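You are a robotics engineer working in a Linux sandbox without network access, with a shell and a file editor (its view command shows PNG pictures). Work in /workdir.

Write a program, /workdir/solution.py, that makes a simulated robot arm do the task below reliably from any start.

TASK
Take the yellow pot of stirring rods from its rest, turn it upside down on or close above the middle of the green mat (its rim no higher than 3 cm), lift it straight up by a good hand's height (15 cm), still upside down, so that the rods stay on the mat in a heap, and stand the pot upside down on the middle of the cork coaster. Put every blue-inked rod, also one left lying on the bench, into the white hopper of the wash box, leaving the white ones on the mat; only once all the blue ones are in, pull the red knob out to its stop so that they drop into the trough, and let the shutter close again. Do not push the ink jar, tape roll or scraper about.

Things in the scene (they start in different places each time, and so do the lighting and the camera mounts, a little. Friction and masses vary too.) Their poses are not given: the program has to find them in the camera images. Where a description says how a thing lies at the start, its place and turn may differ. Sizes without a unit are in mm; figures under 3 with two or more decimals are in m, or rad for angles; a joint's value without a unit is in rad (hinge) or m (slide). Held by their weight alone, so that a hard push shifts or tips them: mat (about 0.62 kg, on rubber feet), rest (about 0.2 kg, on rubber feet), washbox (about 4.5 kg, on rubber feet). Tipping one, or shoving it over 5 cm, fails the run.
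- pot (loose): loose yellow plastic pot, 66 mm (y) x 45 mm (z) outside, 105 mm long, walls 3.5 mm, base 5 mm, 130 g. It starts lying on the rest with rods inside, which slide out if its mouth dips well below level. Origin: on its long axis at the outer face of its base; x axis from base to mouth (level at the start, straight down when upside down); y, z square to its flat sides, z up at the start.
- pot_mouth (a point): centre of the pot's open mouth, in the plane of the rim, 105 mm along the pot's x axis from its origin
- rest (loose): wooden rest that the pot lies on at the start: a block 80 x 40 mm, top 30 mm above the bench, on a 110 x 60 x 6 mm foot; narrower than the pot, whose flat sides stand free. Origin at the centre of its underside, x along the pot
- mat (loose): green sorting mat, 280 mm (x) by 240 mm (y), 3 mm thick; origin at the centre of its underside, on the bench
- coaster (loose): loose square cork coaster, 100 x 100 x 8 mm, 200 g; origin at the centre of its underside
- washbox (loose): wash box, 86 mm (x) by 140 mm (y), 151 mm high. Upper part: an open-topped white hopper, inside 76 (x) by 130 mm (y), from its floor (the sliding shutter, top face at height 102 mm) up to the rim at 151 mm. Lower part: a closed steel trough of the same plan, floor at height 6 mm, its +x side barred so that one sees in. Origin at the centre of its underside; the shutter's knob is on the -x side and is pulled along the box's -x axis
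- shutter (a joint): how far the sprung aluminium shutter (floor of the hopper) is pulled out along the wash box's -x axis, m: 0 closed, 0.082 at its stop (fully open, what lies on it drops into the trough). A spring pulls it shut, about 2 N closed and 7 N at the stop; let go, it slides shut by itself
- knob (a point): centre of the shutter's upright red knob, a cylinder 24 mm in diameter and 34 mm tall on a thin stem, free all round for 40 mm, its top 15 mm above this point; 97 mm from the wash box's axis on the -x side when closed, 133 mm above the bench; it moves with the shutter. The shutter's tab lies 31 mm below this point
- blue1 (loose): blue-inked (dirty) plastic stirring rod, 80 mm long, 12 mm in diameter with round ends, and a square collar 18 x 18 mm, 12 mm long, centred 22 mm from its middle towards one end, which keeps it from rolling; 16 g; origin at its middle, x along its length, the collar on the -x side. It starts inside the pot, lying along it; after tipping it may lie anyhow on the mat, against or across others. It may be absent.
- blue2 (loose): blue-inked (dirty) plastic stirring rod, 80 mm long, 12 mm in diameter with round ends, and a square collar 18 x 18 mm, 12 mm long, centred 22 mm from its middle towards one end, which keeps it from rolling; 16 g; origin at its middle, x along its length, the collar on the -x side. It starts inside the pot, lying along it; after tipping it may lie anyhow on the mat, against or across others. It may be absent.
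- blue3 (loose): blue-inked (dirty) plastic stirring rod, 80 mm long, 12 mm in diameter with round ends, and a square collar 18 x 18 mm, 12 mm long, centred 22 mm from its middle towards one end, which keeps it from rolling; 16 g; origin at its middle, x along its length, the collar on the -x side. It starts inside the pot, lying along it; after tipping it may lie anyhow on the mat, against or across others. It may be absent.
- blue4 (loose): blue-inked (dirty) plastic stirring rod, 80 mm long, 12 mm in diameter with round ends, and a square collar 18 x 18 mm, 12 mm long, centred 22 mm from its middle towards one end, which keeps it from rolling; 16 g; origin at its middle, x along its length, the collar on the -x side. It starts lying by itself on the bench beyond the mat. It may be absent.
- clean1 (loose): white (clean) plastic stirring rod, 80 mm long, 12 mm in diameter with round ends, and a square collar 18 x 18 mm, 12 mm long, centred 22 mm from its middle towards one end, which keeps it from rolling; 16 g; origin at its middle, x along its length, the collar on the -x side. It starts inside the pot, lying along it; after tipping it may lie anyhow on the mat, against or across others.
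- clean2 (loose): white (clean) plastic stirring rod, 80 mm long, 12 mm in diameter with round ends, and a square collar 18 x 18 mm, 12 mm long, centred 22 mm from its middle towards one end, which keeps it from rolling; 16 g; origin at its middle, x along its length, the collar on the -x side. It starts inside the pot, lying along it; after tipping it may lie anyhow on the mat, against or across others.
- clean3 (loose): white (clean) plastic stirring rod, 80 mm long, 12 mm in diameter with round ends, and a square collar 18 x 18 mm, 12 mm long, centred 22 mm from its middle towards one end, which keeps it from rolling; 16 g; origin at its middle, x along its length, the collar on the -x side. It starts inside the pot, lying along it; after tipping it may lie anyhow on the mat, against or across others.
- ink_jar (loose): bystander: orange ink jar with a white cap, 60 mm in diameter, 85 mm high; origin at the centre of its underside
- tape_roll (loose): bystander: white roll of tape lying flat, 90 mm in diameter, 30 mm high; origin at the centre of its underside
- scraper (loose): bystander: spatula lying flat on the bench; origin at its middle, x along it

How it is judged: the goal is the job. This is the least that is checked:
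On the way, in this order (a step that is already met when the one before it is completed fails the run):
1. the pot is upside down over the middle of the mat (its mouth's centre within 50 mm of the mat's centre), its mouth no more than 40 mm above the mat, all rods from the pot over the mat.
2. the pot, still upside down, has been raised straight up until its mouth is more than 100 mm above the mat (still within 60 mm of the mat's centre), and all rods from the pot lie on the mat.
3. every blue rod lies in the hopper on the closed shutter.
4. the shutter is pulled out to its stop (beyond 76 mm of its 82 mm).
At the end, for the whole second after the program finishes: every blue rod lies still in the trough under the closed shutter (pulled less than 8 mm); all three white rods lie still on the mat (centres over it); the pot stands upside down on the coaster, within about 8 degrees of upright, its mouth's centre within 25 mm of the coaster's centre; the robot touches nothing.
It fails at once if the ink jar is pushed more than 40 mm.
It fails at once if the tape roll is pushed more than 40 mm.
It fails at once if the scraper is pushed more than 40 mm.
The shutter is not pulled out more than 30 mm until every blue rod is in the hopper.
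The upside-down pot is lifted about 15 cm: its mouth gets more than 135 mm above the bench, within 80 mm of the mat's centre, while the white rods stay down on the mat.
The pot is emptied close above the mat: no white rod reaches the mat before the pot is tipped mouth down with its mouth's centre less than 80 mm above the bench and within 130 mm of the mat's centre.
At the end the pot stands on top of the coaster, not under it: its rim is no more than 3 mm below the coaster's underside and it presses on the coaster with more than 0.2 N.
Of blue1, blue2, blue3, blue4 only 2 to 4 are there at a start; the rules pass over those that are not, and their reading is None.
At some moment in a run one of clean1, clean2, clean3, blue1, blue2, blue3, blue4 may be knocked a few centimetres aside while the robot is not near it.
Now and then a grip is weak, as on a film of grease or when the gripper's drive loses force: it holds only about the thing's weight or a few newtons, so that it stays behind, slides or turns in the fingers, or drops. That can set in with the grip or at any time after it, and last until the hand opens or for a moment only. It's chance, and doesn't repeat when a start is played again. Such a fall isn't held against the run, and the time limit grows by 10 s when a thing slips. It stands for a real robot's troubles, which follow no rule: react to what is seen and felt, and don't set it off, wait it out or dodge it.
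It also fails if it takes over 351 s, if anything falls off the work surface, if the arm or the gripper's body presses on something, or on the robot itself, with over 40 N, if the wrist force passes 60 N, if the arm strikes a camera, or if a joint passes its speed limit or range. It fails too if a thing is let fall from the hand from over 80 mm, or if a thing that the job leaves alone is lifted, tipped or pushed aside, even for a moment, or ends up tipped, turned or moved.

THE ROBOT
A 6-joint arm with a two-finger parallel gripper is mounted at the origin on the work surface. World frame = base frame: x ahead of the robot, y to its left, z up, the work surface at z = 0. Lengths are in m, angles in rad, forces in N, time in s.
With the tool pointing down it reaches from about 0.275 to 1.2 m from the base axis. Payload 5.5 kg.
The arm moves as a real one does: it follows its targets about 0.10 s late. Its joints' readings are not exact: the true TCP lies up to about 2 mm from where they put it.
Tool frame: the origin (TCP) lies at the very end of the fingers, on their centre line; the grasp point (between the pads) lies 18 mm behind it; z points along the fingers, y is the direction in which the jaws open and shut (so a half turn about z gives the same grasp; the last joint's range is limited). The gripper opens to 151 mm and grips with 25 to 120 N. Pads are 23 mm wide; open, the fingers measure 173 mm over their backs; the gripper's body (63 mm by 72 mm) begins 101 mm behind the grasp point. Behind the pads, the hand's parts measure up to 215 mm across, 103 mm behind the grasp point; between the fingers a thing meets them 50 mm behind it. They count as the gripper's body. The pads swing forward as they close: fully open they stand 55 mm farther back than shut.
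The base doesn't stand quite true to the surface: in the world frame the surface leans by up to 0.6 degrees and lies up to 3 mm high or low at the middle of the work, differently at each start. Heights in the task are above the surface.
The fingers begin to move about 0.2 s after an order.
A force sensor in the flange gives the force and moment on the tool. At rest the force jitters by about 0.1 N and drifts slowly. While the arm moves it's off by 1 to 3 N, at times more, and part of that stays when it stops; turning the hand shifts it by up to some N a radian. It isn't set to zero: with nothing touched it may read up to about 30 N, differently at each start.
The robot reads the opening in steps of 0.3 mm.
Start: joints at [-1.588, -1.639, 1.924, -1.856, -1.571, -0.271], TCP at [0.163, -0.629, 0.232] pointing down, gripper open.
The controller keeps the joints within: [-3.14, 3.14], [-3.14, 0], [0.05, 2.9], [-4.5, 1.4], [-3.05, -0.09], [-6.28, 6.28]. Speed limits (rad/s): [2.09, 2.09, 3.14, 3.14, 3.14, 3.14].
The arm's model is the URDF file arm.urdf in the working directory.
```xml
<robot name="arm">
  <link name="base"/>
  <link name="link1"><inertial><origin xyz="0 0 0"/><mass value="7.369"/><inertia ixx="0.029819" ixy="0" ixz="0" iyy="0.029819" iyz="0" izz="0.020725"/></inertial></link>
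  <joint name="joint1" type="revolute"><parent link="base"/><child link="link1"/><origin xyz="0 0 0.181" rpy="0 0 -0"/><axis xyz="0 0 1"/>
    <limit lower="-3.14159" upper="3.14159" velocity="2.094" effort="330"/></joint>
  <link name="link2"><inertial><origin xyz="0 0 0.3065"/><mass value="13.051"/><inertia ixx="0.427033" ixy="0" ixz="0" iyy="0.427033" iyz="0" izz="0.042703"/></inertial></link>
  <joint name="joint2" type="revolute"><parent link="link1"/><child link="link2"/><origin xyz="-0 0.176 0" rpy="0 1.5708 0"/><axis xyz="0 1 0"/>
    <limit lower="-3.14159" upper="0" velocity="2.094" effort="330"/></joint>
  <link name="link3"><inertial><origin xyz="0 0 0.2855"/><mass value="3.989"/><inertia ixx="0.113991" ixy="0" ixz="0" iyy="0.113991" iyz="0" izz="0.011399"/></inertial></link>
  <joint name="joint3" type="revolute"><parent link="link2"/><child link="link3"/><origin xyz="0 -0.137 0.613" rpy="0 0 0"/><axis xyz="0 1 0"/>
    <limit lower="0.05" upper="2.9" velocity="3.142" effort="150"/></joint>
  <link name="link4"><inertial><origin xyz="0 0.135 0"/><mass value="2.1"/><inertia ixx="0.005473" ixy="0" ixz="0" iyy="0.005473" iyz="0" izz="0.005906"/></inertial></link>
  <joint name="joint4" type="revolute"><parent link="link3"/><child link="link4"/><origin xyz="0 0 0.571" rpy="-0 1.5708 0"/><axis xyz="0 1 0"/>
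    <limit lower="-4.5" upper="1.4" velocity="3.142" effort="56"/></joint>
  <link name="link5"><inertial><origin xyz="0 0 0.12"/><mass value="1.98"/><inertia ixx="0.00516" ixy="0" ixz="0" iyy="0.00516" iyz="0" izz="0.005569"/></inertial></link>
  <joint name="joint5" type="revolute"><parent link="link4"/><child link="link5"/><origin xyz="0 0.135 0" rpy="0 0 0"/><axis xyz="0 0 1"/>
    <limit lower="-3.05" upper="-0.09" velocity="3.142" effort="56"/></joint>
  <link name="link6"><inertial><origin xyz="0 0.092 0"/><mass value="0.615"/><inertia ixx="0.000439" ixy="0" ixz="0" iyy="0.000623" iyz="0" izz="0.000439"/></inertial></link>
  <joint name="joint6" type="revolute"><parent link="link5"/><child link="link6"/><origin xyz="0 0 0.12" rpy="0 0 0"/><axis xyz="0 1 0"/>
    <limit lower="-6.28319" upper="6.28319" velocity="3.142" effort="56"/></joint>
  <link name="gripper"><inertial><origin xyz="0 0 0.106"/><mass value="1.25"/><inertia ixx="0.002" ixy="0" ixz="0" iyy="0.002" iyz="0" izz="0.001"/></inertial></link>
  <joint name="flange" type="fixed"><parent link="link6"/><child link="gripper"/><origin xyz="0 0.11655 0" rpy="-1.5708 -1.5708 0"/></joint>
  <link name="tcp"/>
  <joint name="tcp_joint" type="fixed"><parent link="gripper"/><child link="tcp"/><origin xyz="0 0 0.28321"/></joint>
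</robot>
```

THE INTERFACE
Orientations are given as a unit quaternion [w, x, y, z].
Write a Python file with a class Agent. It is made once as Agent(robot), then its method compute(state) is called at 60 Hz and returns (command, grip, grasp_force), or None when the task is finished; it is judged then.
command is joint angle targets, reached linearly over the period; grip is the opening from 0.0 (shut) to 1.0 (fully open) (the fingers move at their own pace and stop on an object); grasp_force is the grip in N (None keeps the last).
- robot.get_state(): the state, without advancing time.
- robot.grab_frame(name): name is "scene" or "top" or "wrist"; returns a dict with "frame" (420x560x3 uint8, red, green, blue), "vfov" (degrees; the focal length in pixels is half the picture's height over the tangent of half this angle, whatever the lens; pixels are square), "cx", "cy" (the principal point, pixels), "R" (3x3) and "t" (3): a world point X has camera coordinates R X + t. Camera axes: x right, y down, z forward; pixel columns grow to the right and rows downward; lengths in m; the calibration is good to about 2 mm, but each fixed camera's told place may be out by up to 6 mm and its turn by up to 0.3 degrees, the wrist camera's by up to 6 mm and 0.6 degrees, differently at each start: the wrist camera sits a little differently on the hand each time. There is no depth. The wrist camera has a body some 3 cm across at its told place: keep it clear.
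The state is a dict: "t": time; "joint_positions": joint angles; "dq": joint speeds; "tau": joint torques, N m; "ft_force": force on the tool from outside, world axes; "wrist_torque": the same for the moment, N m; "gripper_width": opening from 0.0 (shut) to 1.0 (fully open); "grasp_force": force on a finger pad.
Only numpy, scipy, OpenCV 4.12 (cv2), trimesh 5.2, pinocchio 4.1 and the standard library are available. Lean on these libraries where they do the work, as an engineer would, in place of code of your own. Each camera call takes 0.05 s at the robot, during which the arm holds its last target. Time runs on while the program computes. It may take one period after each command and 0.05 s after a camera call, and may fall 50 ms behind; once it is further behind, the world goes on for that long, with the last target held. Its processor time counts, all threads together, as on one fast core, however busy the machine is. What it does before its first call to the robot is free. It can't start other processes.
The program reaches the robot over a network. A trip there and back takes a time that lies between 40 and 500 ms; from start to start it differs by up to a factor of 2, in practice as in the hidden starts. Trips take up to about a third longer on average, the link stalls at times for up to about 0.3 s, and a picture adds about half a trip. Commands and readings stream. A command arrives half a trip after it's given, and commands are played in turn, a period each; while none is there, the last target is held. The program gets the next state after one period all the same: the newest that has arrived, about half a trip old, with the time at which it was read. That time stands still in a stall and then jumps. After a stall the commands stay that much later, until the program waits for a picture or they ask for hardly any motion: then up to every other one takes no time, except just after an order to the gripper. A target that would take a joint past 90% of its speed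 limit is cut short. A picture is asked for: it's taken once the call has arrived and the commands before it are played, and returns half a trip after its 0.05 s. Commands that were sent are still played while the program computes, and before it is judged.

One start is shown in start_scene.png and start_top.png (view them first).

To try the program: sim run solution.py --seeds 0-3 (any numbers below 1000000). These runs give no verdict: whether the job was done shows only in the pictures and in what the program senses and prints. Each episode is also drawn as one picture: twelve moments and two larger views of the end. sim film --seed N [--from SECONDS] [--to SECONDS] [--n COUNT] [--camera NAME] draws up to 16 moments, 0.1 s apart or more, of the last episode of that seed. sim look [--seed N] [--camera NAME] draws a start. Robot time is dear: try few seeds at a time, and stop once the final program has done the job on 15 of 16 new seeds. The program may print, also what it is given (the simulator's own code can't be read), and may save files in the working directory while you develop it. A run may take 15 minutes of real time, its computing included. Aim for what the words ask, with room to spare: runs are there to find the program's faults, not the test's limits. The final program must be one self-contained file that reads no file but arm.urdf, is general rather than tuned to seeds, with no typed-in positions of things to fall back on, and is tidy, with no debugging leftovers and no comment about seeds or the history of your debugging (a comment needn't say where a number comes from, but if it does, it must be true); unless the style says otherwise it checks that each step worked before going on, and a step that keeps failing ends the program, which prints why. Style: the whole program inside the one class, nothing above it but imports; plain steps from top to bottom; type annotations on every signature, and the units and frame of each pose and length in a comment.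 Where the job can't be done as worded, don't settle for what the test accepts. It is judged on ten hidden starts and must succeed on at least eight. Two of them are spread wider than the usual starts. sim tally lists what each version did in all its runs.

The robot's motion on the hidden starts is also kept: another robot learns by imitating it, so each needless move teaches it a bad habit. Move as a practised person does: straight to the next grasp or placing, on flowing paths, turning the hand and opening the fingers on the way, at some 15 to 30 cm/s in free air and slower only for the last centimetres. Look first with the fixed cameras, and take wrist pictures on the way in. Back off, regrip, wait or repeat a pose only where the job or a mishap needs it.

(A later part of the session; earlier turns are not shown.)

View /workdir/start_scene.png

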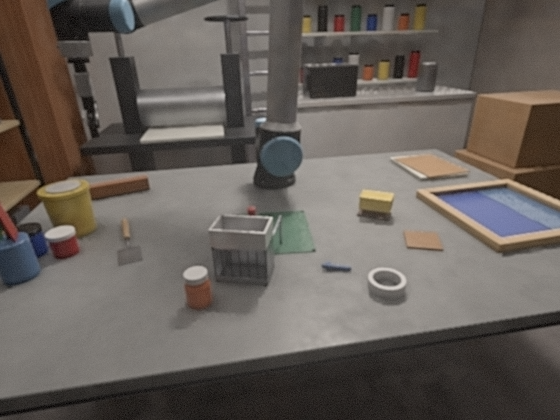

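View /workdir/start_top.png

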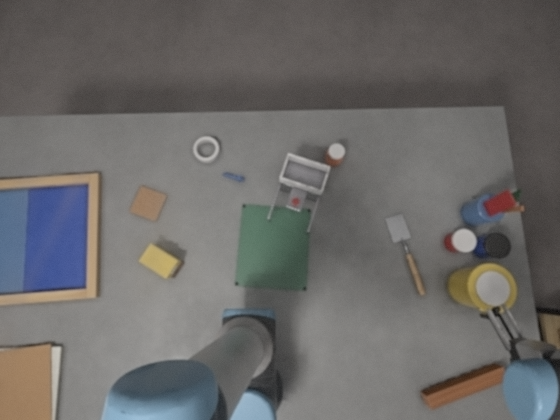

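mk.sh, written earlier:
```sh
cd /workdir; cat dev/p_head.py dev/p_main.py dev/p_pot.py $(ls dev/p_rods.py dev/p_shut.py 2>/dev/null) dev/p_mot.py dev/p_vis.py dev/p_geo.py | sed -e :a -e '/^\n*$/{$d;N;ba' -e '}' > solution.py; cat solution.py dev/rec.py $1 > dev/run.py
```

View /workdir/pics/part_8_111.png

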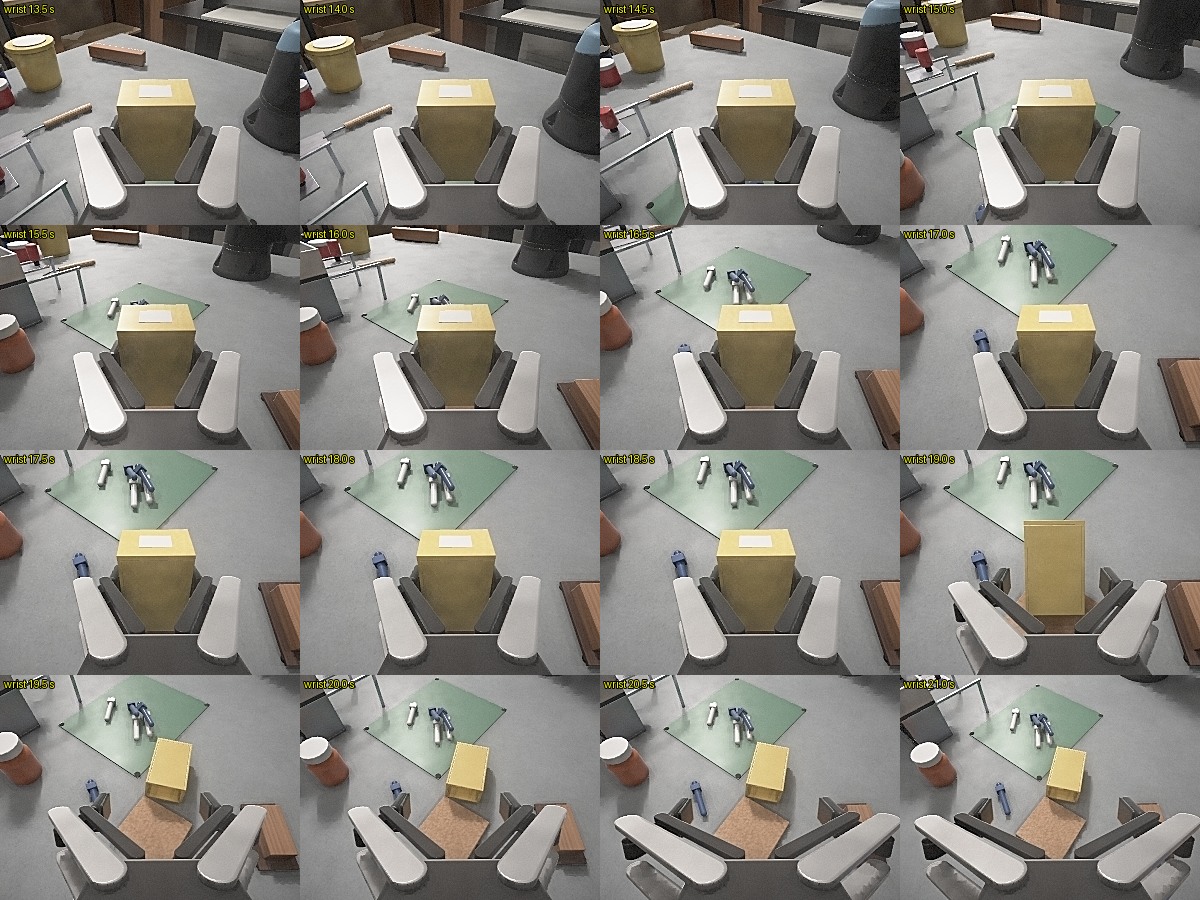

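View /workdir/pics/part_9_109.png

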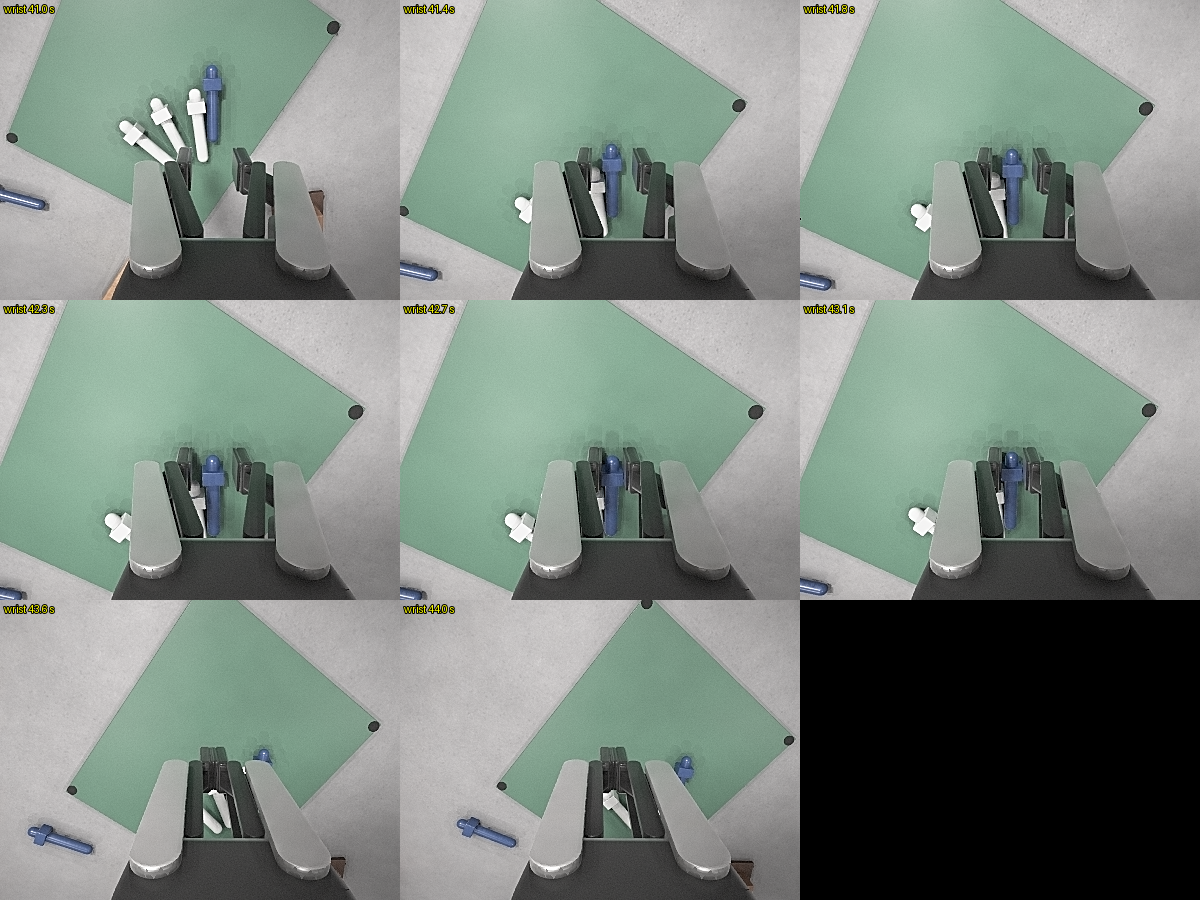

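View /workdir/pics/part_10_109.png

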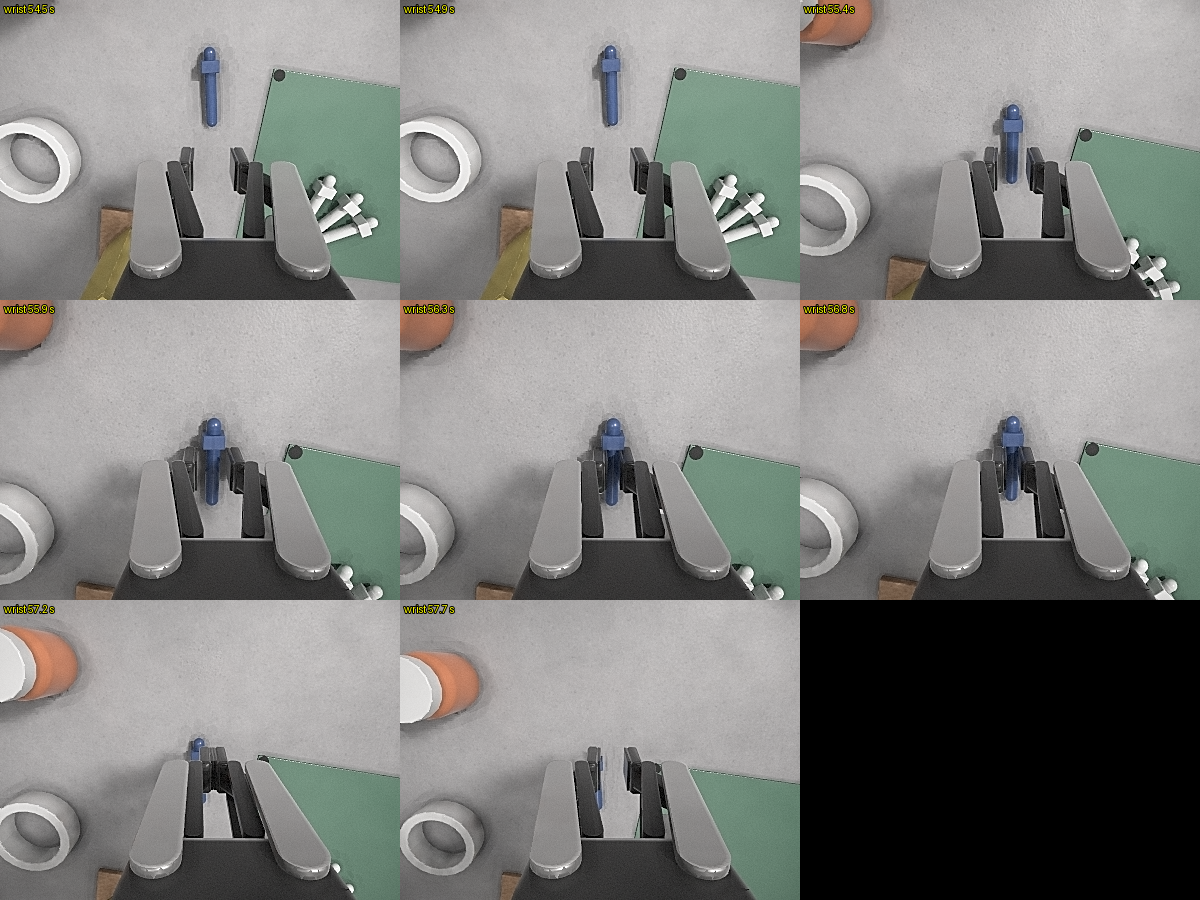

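```bash
cd /workdir && sim film --seed 111 --from 18.2 --to 19.3 --n 12 --camera wrist; cp pics/$(ls -t pics|head -1) m2.png; for f in data/old/r_1799222158_cca9.pkl data/old/r_1799221812_af1b.pkl; do python3 - $f <<'E'
import sys; sys.path.insert(0,'dev')
from k import *
S,F=load(sys.argv[1]); I=[i for i,s in enumerate(S) if 'stand_pot_on_coaster' in s[4] and 'open_fingers' in s[4]]
f0=np.array(S[I[0]-30][0]['ft_force']);m0=np.array(S[I[0]-30][0]['wrist_torque'])
for s in S[I[0]-14:I[-1]+14:2]: print(round(s[0]['t'],2),(s[3][2]*1e3).round(1),(fk(s[0]['joint_positions'])[2,3]*1e3).round(1),(s[0]['ft_force']-f0).round(1),round(s[0]['gripper_width']*151,1),round(s[0]['grasp_force']),s[4][3:4])
E
done
```

View /workdir/m2.png

```text
picture: /workdir/pics/part_11_111.png
17.58 59.8 61.4 [-0.2  0.5  0.1] 65.6 28 ['creep']
17.62 59.6 61.1 [ 0.   0.2 -0.1] 65.6 28 ['creep']
17.67 59.4 60.9 [-0.2  0.1  0.2] 65.6 28 ['creep']
17.7 59.2 60.6 [0.  0.1 0.1] 65.6 28 ['creep']
17.73 58.9 60.4 [-0.1  0.1  0.1] 65.6 28 ['creep']
17.77 58.7 60.2 [-0.4  0.2  0. ] 65.6 28 ['creep']
17.79 58.5 60.0 [-0.2  0.3  0.1] 65.6 28 ['creep']
17.82 60.5 59.9 [0.2 0.1 6. ] 65.6 28 ['open_fingers']
17.86 60.5 59.8 [0.4 0.8 9.1] 65.6 28 ['open_fingers']
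17.89 60.5 59.8 [ 0.5  1.  12.1] 65.6 28 ['open_fingers']
17.93 60.5 59.7 [ 0.6  1.7 15.4] 65.6 28 ['open_fingers']
17.97 60.5 59.7 [ 1.1  2.2 19.2] 65.6 29 ['open_fingers']
17.99 60.5 59.8 [ 1.   1.8 14.6] 65.6 29 ['open_fingers']
18.02 60.5 60.0 [-0.1  0.2  1.6] 65.6 28 ['open_fingers']
18.06 60.5 60.2 [ 0.2 -0.1  0.1] 65.6 28 ['open_fingers']
18.1 60.5 60.3 [0.1 0.1 0.3] 65.6 28 ['open_fingers']
18.13 60.5 60.4 [ 0.2 -0.1  0.3] 65.6 28 ['open_fingers']
18.17 60.5 60.4 [0.3 0.2 0.2] 66.1 2 ['open_fingers']
18.2 60.5 60.5 [ 0.3 -0.1  1.7] 70.7 0 ['open_fingers']
18.23 60.5 60.5 [ 0.1 -0.3  1.6] 76.0 0 ['open_fingers']
18.27 60.5 60.5 [-0.1 -0.1  1.5] 81.4 0 ['move']
18.29 60.5 60.5 [0.1 0.  1.6] 85.2 0 ['move']
18.32 60.6 60.5 [0.2 0.2 1.4] 90.5 0 ['move']
18.36 61.0 60.5 [ 0.1 -0.1  1.6] 94.9 0 ['move']
18.4 61.9 60.5 [-0.1 -0.2  1.5] 95.6 0 ['move']
18.43 63.5 60.5 [ 0.1 -0.2  1.5] 95.6 0 ['move']
18.47 65.8 60.5 [ 0.1 -0.2  1.6] 95.6 0 ['move']
29.76 58.8 60.3 [ 0.3 -0.2 -0.4] 65.6 27 ['creep']
29.77 58.5 60.2 [ 0.1 -0.3 -0.4] 65.6 27 ['creep']
29.82 58.3 59.9 [-0.   0.1 -0.2] 65.6 27 ['creep']
29.86 58.1 59.6 [-0.1 -0.1  0.1] 65.6 27 ['creep']
29.9 57.9 59.4 [ 0.5  0.  -0.1] 65.6 27 ['creep']
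29.92 57.7 59.3 [ 0.2  0.  -0.1] 65.6 27 ['creep']
29.95 57.5 59.0 [0.9 0.3 1.2] 65.6 27 ['creep']
29.99 59.5 58.9 [1.5 1.3 5.9] 65.6 28 ['open_fingers']
30.02 59.5 58.8 [1.9 2.1 8.4] 65.6 28 ['open_fingers']
30.07 59.5 58.7 [ 2.2  3.  11.9] 65.6 28 ['open_fingers']
30.09 59.5 58.7 [ 2.6  3.2 13.6] 65.6 28 ['open_fingers']
30.12 59.5 58.6 [ 2.5  3.5 16.3] 65.6 28 ['open_fingers']
30.16 59.5 58.7 [ 3.   4.2 16.7] 65.6 28 ['open_fingers']
30.19 59.5 59.0 [-0.1  0.   3.3] 65.6 27 ['open_fingers']
30.23 59.5 59.2 [ 0.2 -0.5 -0.4] 65.6 27 ['open_fingers']
30.25 59.5 59.3 [ 0.5 -0.4 -0.4] 65.6 27 ['open_fingers']
30.3 59.5 59.4 [ 0.5 -0.5 -0.4] 65.6 27 ['open_fingers']
30.32 59.5 59.4 [ 0.1 -0.5 -0.4] 65.6 27 ['open_fingers']
30.36 59.5 59.5 [ 0.2 -0.3  0.8] 68.2 0 ['open_fingers']
30.4 59.5 59.5 [ 0.3 -0.3  1.1] 74.5 0 ['open_fingers']
30.43 59.5 59.5 [ 0.2 -0.3  1. ] 78.6 0 ['open_fingers']
30.46 59.5 59.5 [ 0.3 -0.2  1.2] 83.9 0 ['move']
30.49 59.6 59.5 [ 0.3 -0.3  1.2] 89.3 0 ['move']
30.52 59.8 59.5 [ 0.4 -0.2  1.1] 94.4 0 ['move']
30.56 60.5 59.5 [ 0.2 -0.5  0.9] 95.4 0 ['move']
30.59 61.7 59.5 [ 0.5 -0.5  0.9] 95.6 0 ['move']
30.62 63.6 59.5 [ 0.3 -0.4  0.7] 95.6 0 ['move']
```

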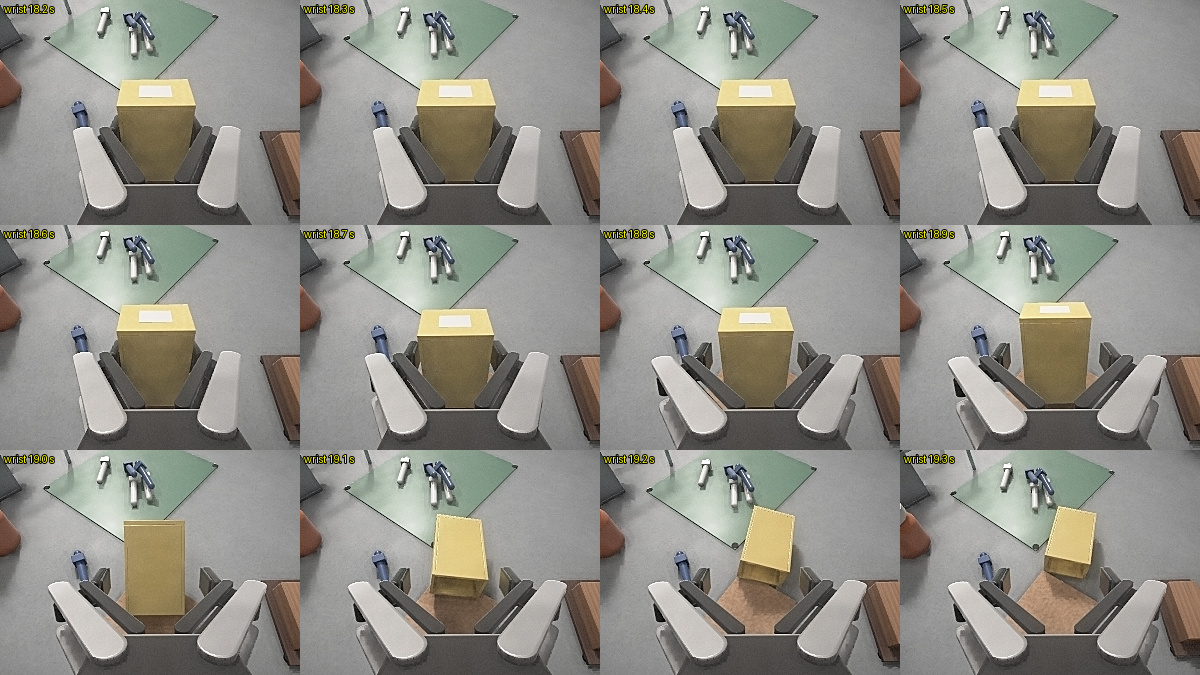

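```bash
cd /workdir && python3 - <<'E'
import sys; sys.path.insert(0,'dev')
from k import *
from collections import defaultdict
R=defaultdict(list)
for fn in glob.glob('data/old/r_179922[12]*'):
    S,F=load(fn); i=0
    while i<len(S):
        if 'creep' in S[i][4]:
            j=i
            while j<len(S) and 'creep' in S[j][4]: j+=1
            n=[x for x in S[i][4] if x not in('creep','command')][-1]
            f=np.array([s[0]['ft_force'][0 if n=='pull_knob' else 2] for s in S[i:j]])
            d=np.array([abs(f[k]-np.median(f[max(0,k-19):k+1])) for k in range(len(f)-6)])
            if len(d)>1: R[n].append((d[:24].max().round(1),int(d[:24].argmax()),d[24:].max(initial=0).round(1),j-i))
            i=j
        i+=1
for n in R: print(n,[tuple(map(float,x)) for x in R[n]])
E
```

```text
turn_pot_over [(3.3, 12.0, 2.0, 69.0), (2.2, 15.0, 1.5, 44.0), (2.3, 4.0, 0.6, 57.0), (2.3, 15.0, 1.1, 62.0), (2.1, 19.0, 1.5, 62.0), (3.1, 10.0, 0.7, 61.0), (1.8, 10.0, 0.6, 61.0), (1.8, 12.0, 0.8, 61.0), (2.2, 9.0, 3.6, 61.0), (1.8, 11.0, 1.5, 61.0), (2.3, 9.0, 0.8, 61.0), (1.6, 7.0, 0.8, 63.0)]
stand_pot_on_coaster [(0.7, 5.0, 0.1, 34.0), (0.6, 10.0, 0.4, 57.0), (0.7, 13.0, 0.5, 44.0), (0.6, 16.0, 0.1, 32.0), (0.8, 10.0, 0.2, 42.0), (0.8, 14.0, 0.2, 37.0), (0.4, 12.0, 0.2, 37.0), (0.5, 11.0, 0.0, 28.0), (0.7, 16.0, 0.0, 23.0)]
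pull_knob [(1.0, 15.0, 0.4, 95.0), (0.8, 12.0, 0.4, 65.0), (1.2, 6.0, 0.4, 56.0), (1.1, 22.0, 0.8, 32.0), (0.6, 17.0, 0.3, 65.0), (0.9, 14.0, 0.4, 52.0), (2.2, 4.0, 0.3, 71.0)]
pick_up [(0.7, 15.0, 0.0, 23.0), (0.9, 9.0, 0.0, 21.0), (0.7, 11.0, 0.0, 21.0), (0.7, 7.0, 0.0, 21.0), (0.6, 13.0, 0.0, 20.0), (0.7, 5.0, 0.0, 21.0), (0.9, 10.0, 0.0, 21.0), (1.0, 15.0, 0.6, 124.0)]
loosen [(0.7, 13.0, 0.6, 247.0)]
lay_on_mat [(0.7, 21.0, 0.7, 57.0)]
```

```bash
cd /workdir && sim film --seed 111 --from 15.7 --to 18.7 --n 16 --camera wrist; cp pics/$(ls -t pics|head -1) m2.png; sim film --seed 111 --from 16.2 --to 19.2 --n 16 --camera scene; cp pics/$(ls -t pics|head -1) m3.png; python3 -c "
import cv2,numpy as np
im=cv2.imread('m3.png'); T=[cv2.resize(im[r*225+80:r*225+170,c*300+160:c*300+260],None,fx=3,fy=3,interpolation=cv2.INTER_CUBIC) for r in range(4) for c in range(4)]
cv2.imwrite('m3.png',np.vstack([np.hstack(T[i:i+4]) for i in range(0,16,4)]))"
```

View /workdir/m2.png

View /workdir/m3.png

```text
picture: /workdir/pics/part_12_111.png
picture: /workdir/pics/part_13_111.png
```

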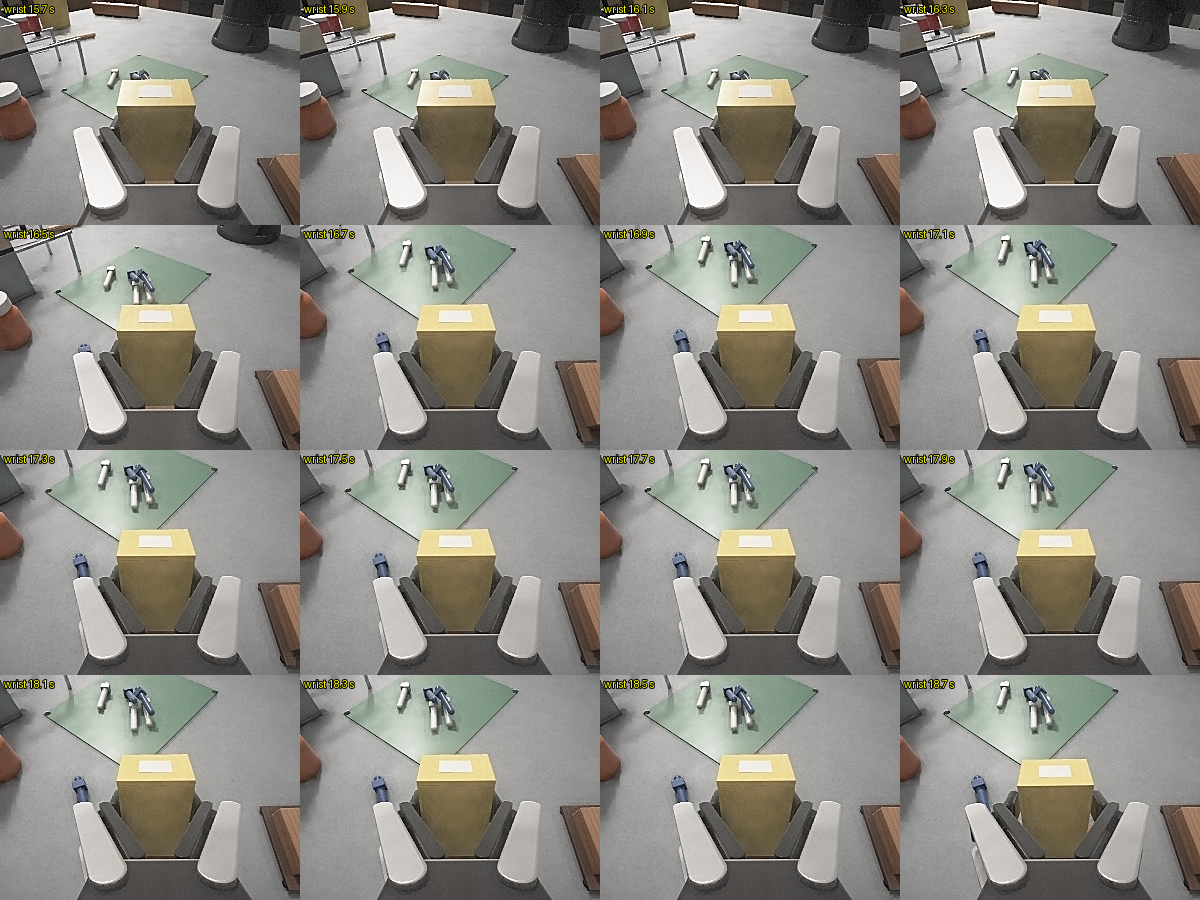

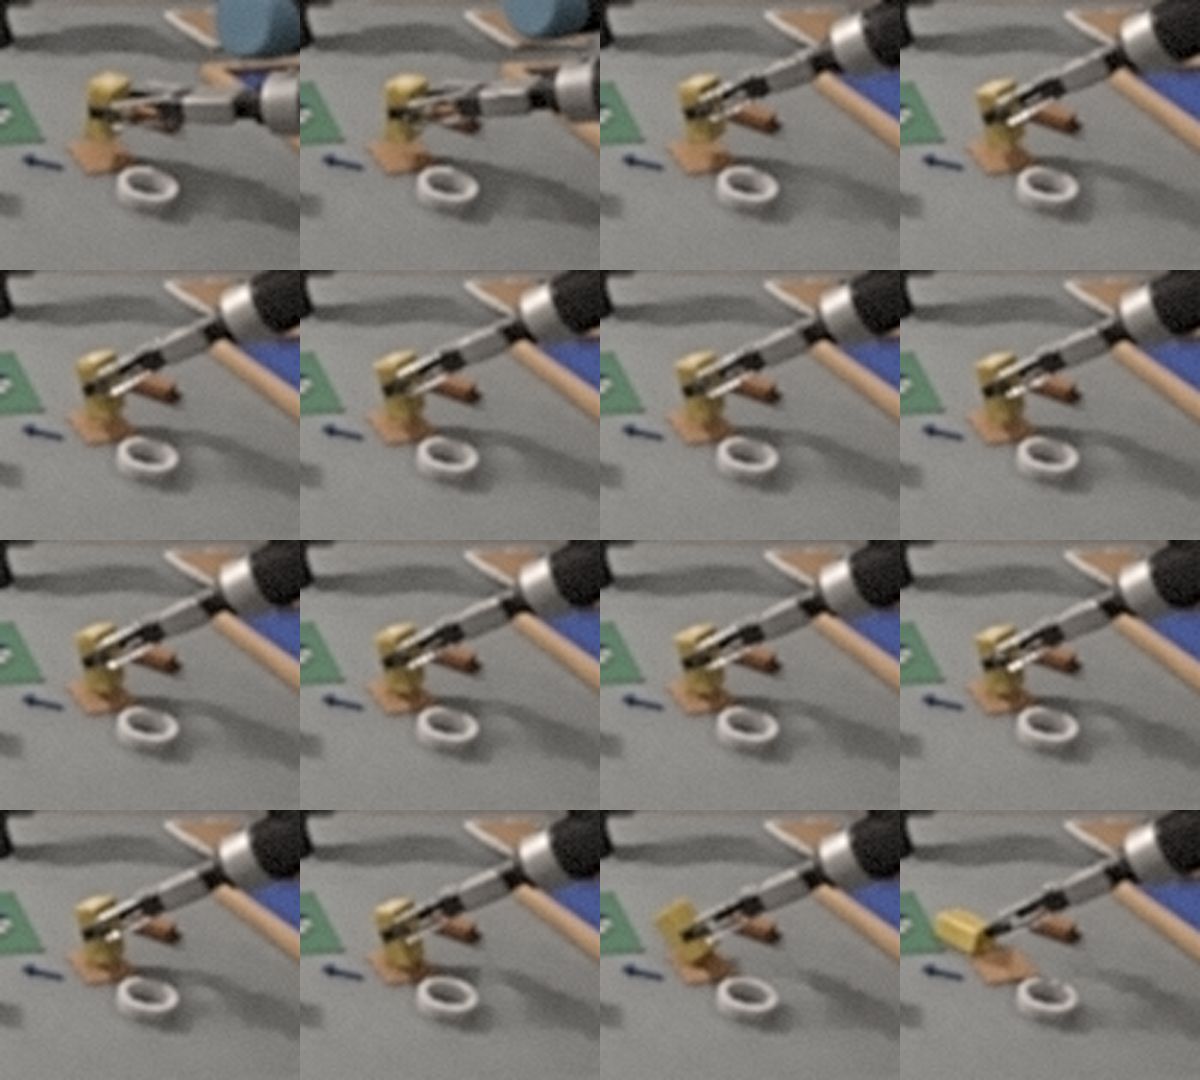

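```bash
cd /workdir && cat > dev/early.py <<'E'

_B2=Agent
class Agent(_B2):
    def put_blue_rods_in_hopper(s): raise s.Failure('enough'); yield
E
sh dev/mk.sh dev/early.py; sim run dev/run.py --seeds 111; cat > dev/t8.py <<'E'
from t3 import *
from itertools import product
ims=[]
for fn in sys.argv[1:]:
    S,F=load(fn)
    for f in F:
        if f['tag']!='measure_pot_in_hand': continue
        v=V(f); pads=a.pads(a.held_width); R=[]
        for turn, slid in product((0, 0.25, -0.25, 0.5, -0.5, 0.8, -0.8), (0, 0.013, 0.026, 0.04)):
            turned = a.placement(pads, [0, turn, 0]) @ a.placement(-pads) @ a.pot_in_hand
            p,s=a.fit_pot(v, a.placement(-slid * a.UP) @ v.tool @ turned, [4, 3, 4], [0.01, 0.08, 0.01], 16)
            H=np.linalg.inv(v.tool)@p; R.append((s,np.degrees(np.arctan2(H[2,0],-H[0,0])),p))
        W=[r for r in R if abs(r[1]-R[0][1])>6]; w=max(W,key=lambda r:r[0])
        print(fn[-8:],f['st']['t'],'first %.2f %.1f  wrong %.2f %.1f'%(R[0][0],R[0][1],w[0],w[1]))
        if len(ims)<12:
            C=a.corners(a.pot_box); y=a.tint(v,a.YELLOW)*(1-.5*v.hidden)
            ims+=[draw(a,v,[a.apply(R[0][2],C)],k=2,crop=(170,100,410,370)),draw(a,v,[a.apply(w[2],C)],y*1.5,k=2,crop=(170,100,410,370))]
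sheet(ims,4)
E
python3 dev/t8.py data/r_* data/old/r_179922[12]* 
```

View /workdir/m.png

```text
seed 111: ran (31.36 s, 0.61 s of it while the program computed)
  peaks (forces smoothed over 0.04 s; joint_speed as a share of its limit): {'wrist_N': 13.76, 'joint_speed': 0.77}
  printed:
    data/r_1799223253_4e2d.pkl
    9.7 inhand 19.7 [ 44.4  -0.2 -36.9] yaw 41.0 bench [-0.34 -0.28] 2.8 7
    13.5 inhand 18.6 [ 44.6  -0.4 -34.8] yaw 41.0 bench [-0.34 -0.28] 2.8 7
    15.4 inhand 40.3 [ 14.9  -4.1 -48. ] yaw 41.0 bench [-0.69 -0.7 ] 1.8 8
    19.6 s: the pot is not where it should be; looking for it.
    27.4 inhand 19.5 [ 45.3  -0.9 -35.6] yaw 35.0 bench [-0.69 -0.7 ] 1.8 8
    28.4 creep hit, left [  0.    0.  -10.5  -0.    0. ]
    29.8 s: stopped, because enough.
seed 111 drawn, picture: /workdir/pics/film_42_111.png
1 run
4e2d.pkl 9.6833 first 0.98 20.1  wrong 0.75 -8.1
4e2d.pkl 13.4917 first 0.98 18.6  wrong 0.88 -10.9
4e2d.pkl 15.4083 first 0.72 18.9  wrong 0.88 -15.7
4e2d.pkl 27.35 first 0.96 19.5  wrong 0.79 -24.5
93e5.pkl 9.175 first 0.96 19.4  wrong 0.71 -7.8
93e5.pkl 13.0167 first 0.96 20.4  wrong 0.79 -25.9
93e5.pkl 26.5 first 0.98 20.7  wrong 0.79 -29.4
ca97.pkl 9.025 first 0.98 19.9  wrong 0.73 -7.6
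ca97.pkl 19.05 first 1.00 19.8  wrong 0.76 -7.6
ca97.pkl 22.875 first 0.80 22.5  wrong 0.83 -10.4
ca97.pkl 24.8 first 1.00 19.9  wrong 0.79 -22.6
29cd.pkl 17.1083 first 1.00 23.2  wrong 0.74 -6.9
29cd.pkl 20.8583 first 1.00 22.5  wrong 0.82 -26.6
29cd.pkl 22.7583 first 1.00 22.3  wrong 0.88 -15.2
af1b.pkl 9.6583 first 0.98 19.9  wrong 0.76 -8.3
af1b.pkl 22.275 first 1.00 20.6  wrong 0.74 -8.2
af1b.pkl 26.1833 first 1.00 20.0  wrong 0.88 -24.8
af1b.pkl 28.1 first 1.00 20.1  wrong 0.88 -25.5
df1d.pkl 10.5667 first 0.98 20.3  wrong 0.68 -9.5
df1d.pkl 14.6333 first 1.00 20.5  wrong 0.91 -14.5
df1d.pkl 16.6917 first 0.94 21.6  wrong 0.88 -9.8
4ef0.pkl 9.0833 first 0.96 21.3  wrong 0.76 -4.4
4ef0.pkl 12.8583 first 1.00 20.1  wrong 0.82 -24.6
4ef0.pkl 15.0 first 1.00 20.1  wrong 0.91 -14.5
a7f7.pkl 10.875 first 1.00 19.4  wrong 0.78 -7.4
a7f7.pkl 14.7917 first 1.00 19.1  wrong 0.83 -14.8
a7f7.pkl 17.0167 first 0.96 19.1  wrong 0.79 -27.6
cca9.pkl 10.55 first 1.00 19.7  wrong 0.76 -8.4
cca9.pkl 14.3917 first 0.98 19.2  wrong 0.91 -15.8
cca9.pkl 16.15 first 0.98 19.4  wrong 0.91 -15.8
d5f8.pkl 9.8167 first 0.94 20.5  wrong 0.70 -6.4
d5f8.pkl 13.7167 first 1.00 21.5  wrong 0.91 -14.0
d5f8.pkl 15.5333 first 0.86 21.8  wrong 0.91 -13.9
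```

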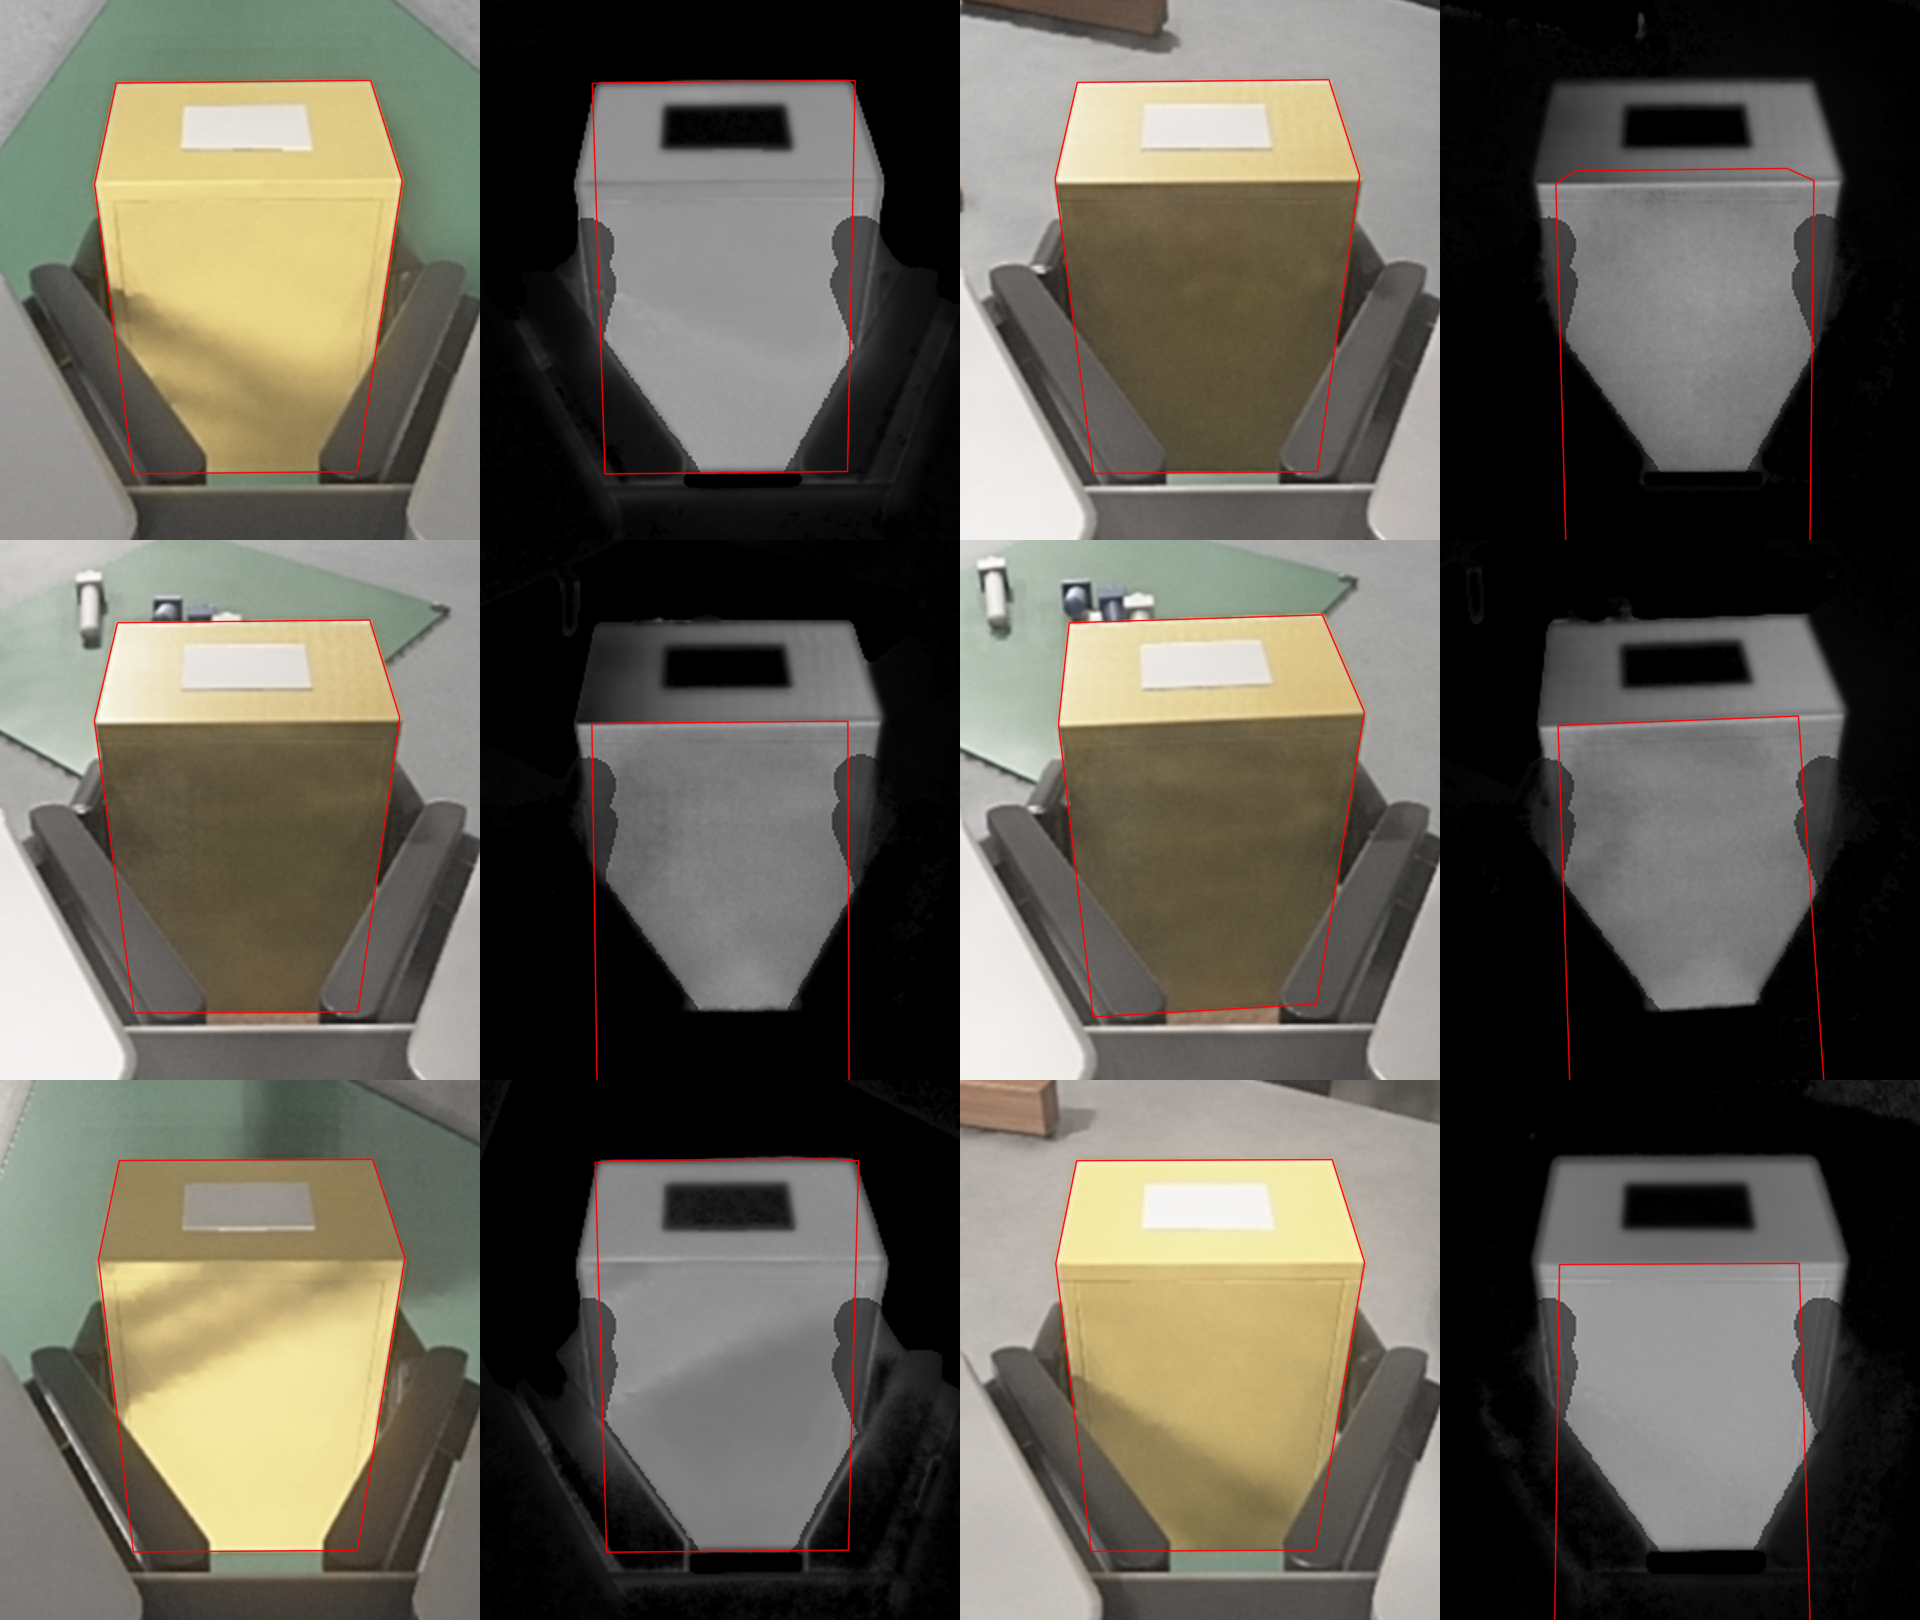

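```bash
cd /workdir && python3 - <<'E'
import sys; sys.path.insert(0,'dev'); from ed import *
sub('p_pot.py','    def measure_pot_in_hand','    def set_pot_down','''    def measure_pot_in_hand(self) -> Step:
        """Find how the pot sits in the fingers; set it down if it has turned too far in them."""
        view = yield from self.glance()
        self.sight_mat_dots(view)
        pads, fits = self.pads(self.held_width), []
        for turn, slid in product((0, 0.25, -0.25, 0.5, -0.5, 0.8, -0.8), (0, 0.013, 0.026, 0.04)):
            turned = self.placement(pads, [0, turn, 0]) @ self.placement(-pads) @ self.pot_in_hand
            guess = self.placement(-slid * self.UP) @ view.tool @ turned
            pot, share = self.fit_pot(view, guess, [4, 3, 4], [0.01, 0.08, 0.01], 16)
            fits.append((pot, self.pot_overlap(view, pot) * (share > 0.55)))
            if fits[-1][1] > 0.93:
                break
        pot, overlap = max(fits, key=itemgetter(1))
        if overlap > 0.75:
            self.hold_pot(view.tool, pot)
        if overlap <= 0.75 or self.level_lean() < self.POT_LEAN / 2:
            yield from self.set_pot_down()

    def pot_overlap(self, view: SimpleNamespace, pot: np.ndarray) -> float:
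        """How well (0 to 1) the pot at some placement covers the yellow that is seen there."""
        expected = self.silhouette(view, [self.apply(pot, self.corners(self.pot_box))])
        if (view.camera - pot)[:3, 3] @ pot[:3, 0] < 0:
            label = self.pot_box * [0, 0.45, 0.45]
            expected[self.silhouette(view, [self.apply(pot, self.corners(label))]) > 0] = 0
        expected[view.hidden > 0] = 0
        yellow = np.uint8(self.tint(view, self.YELLOW) > 0.12) & (1 - view.hidden)
        _, parts = cv2.connectedComponents(yellow)
        yellow &= np.isin(parts, parts[expected > 0])
        return np.sum(yellow & expected) / max(np.sum(yellow | expected), 1)

''')
rep('p_pot.py','level = self.sample(yellow, face).min()','level = np.median(self.sample(yellow, face))')
rep('p_pot.py','self.shifted(down, -0.007), 1.5, self.UP, 2.0)','self.shifted(down, -0.012), 2.25, self.UP, 3.0)')
rep('p_main.py','''        """Add the mat's corner dots in a wrist view to those seen before, and adjust to all."""
''','''        """Add the mat's corner dots in a wrist view to those seen before, and adjust to all."""
        if view.camera[2, 2] > -0.7:  # seen from so low, a dot runs into the mat's edge
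            return
''')
rep('t8.py',"R.append((s,","R.append((a.pot_overlap(v,p)*(s>.55),")
rep('t8.py',"        print(fn[-8:],","        print(fn[-8:],v.camera[2,2].round(2),")
E
sh dev/mk.sh; python3 dev/t8.py data/r_* data/old/r_179922[12]* data/old/r_1799220655*; python3 - <<'E'
import sys; sys.path.insert(0,'dev')
from t3 import *
for fn in glob.glob('data/old/r_179922[12]*')+glob.glob('data/r_*'):
    S,F=load(fn)
    for f in F:
        if f['tag']=='take_pot':
            v=V(f); a.places=dict(a.places); p,s=a.fit_pot(v,a.places['pot'],[8,8,2],[.01,.01,.05],24); a.places['pot']=p; t=time.time(); o=a.pot_overlap(v,p); print('take',fn[-8:],round(s,2),a.base_shows(v),round(o,2),round(time.time()-t,3),end=' | ')
        if f['tag']=='stand_pot_on_coaster':
            v=V(f); i=[k for k,s in enumerate(S) if 'stand_pot_on_coaster' in s[4] and 'open_fingers' in s[4] and s[0]['t']<f['st']['t']][-1]
            p,s=a.fit_pot(v,a.hand_placement(S[i][3])@a.pot_in_hand,[2,5,5],[.03]*3,16); print('stand',round(s,2),p[2,0].round(4),(a.local('coaster',a.apply(p,np.array([.105,0,0])))*1e3).round(1))
E
```

```text
4e2d.pkl -0.81 9.6833 first 0.98 20.1  wrong 0.90 -26.9
4e2d.pkl -0.61 13.4917 first 0.98 18.6  wrong 0.90 -8.5
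4e2d.pkl -0.59 15.4083 first 0.94 18.9  wrong 0.87 -8.8
4e2d.pkl -0.61 27.35 first 0.98 19.5  wrong 0.89 -2.0
93e5.pkl -0.79 9.175 first 0.98 19.4  wrong 0.90 -27.6
93e5.pkl -0.6 13.0167 first 0.98 20.4  wrong 0.88 -14.1
93e5.pkl -0.61 26.5 first 0.97 20.7  wrong 0.88 -12.0
ca97.pkl -0.8 9.025 first 0.98 19.9  wrong 0.90 -27.7
ca97.pkl -0.8 19.05 first 0.98 19.8  wrong 0.89 -7.6
ca97.pkl -0.61 22.875 first 0.96 22.5  wrong 0.85 -26.1
ca97.pkl -0.64 24.8 first 0.98 19.9  wrong 0.90 -23.8
29cd.pkl -0.8 17.1083 first 0.97 23.2  wrong 0.89 -27.0
29cd.pkl -0.64 20.8583 first 0.98 22.5  wrong 0.89 -25.1
29cd.pkl -0.64 22.7583 first 0.98 22.3  wrong 0.89 -25.2
af1b.pkl -0.8 9.6583 first 0.97 19.9  wrong 0.89 -8.3
af1b.pkl -0.79 22.275 first 0.97 20.6  wrong 0.89 -8.3
af1b.pkl -0.61 26.1833 first 0.98 20.0  wrong 0.88 -8.2
af1b.pkl -0.61 28.1 first 0.98 20.1  wrong 0.88 -28.6
df1d.pkl -0.8 10.5667 first 0.97 20.3  wrong 0.91 -27.0
df1d.pkl -0.6 14.6333 first 0.98 20.5  wrong 0.90 -7.1
df1d.pkl -0.61 16.6917 first 0.97 21.6  wrong 0.91 -7.0
4ef0.pkl -0.8 9.0833 first 0.97 21.3  wrong 0.91 -7.0
4ef0.pkl -0.62 12.8583 first 0.98 20.1  wrong 0.89 -7.2
4ef0.pkl -0.6 15.0 first 0.92 20.1  wrong 0.84 -12.1
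a7f7.pkl -0.8 10.875 first 0.98 19.4  wrong 0.91 9.3
a7f7.pkl -0.6 14.7917 first 0.98 19.1  wrong 0.90 -7.8
a7f7.pkl -0.6 17.0167 first 0.98 19.1  wrong 0.90 -15.7
cca9.pkl -0.8 10.55 first 0.98 19.7  wrong 0.90 -8.4
cca9.pkl -0.61 14.3917 first 0.98 19.2  wrong 0.89 -8.8
cca9.pkl -0.6 16.15 first 0.98 19.4  wrong 0.88 -4.2
d5f8.pkl -0.79 9.8167 first 0.98 20.5  wrong 0.91 -14.9
d5f8.pkl -0.62 13.7167 first 0.98 21.5  wrong 0.90 -6.5
d5f8.pkl -0.63 15.5333 first 0.97 21.8  wrong 0.90 -26.1
0a38.pkl -0.79 9.2833 first 0.97 18.6  wrong 0.89 -27.9
0a38.pkl -0.6 15.1167 first 0.98 20.1  wrong 0.89 -7.8
59eb.pkl -0.8 9.0 first 0.97 19.5  wrong 0.90 -8.6
59eb.pkl -0.6 14.65 first 0.97 18.8  wrong 0.71 -15.5
6516.pkl -0.8 9.8583 first 0.97 20.5  wrong 0.90 -27.1
6516.pkl -0.61 15.0083 first 0.97 19.6  wrong 0.90 -7.9
dfc3.pkl -0.8 9.6083 first 0.97 19.9  wrong 0.90 -27.5
dfc3.pkl -0.61 15.9167 first 0.98 20.1  wrong 0.91 -34.3
take a7f7.pkl 1.0 True 0.94 0.025 | stand 0.97 -1.0 [0.3 1.  9.3]
take af1b.pkl 1.0 True 0.93 0.019 | take af1b.pkl 1.0 True 0.96 0.024 | stand 0.88 -1.0 [-0.3  1.   6.6]
take cca9.pkl 1.0 True 0.94 0.02 | stand 0.76 -1.0 [-0.9  0.1  7.6]
take 93e5.pkl 1.0 True 0.93 0.02 | take 93e5.pkl 1.0 False 0.88 0.018 | take 93e5.pkl 0.94 True 0.94 0.019 | stand 1.0 -1.0 [-0.2  0.4  9.2]
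take 29cd.pkl 1.0 True 0.96 0.019 | take 29cd.pkl 0.86 True 0.94 0.017 | stand 0.97 -0.9998 [-0.   1.5  8.4]
take d5f8.pkl 1.0 True 0.96 0.017 | stand 0.96 -1.0 [2.3 0.8 8.8]
take 4ef0.pkl 1.0 True 0.96 0.017 | stand 0.64 -0.9999 [0.2 0.7 8.2]
take ca97.pkl 1.0 True 0.95 0.018 | take ca97.pkl 0.97 True 0.97 0.019 | stand 0.84 -0.9999 [0.7 0.2 9.4]
take df1d.pkl 0.96 True 0.93 0.019 | stand 0.88 -0.9996 [-0.2  0.9 10.2]
take 4e2d.pkl 1.0 True 0.92 0.02 | stand 0.17 -0.9989 [0.5 3.5 1.1]
take 4e2d.pkl 0.88 True 0.92 0.019 | stand 0.92 -0.9997 [-2.4  0.7 12.7]
```

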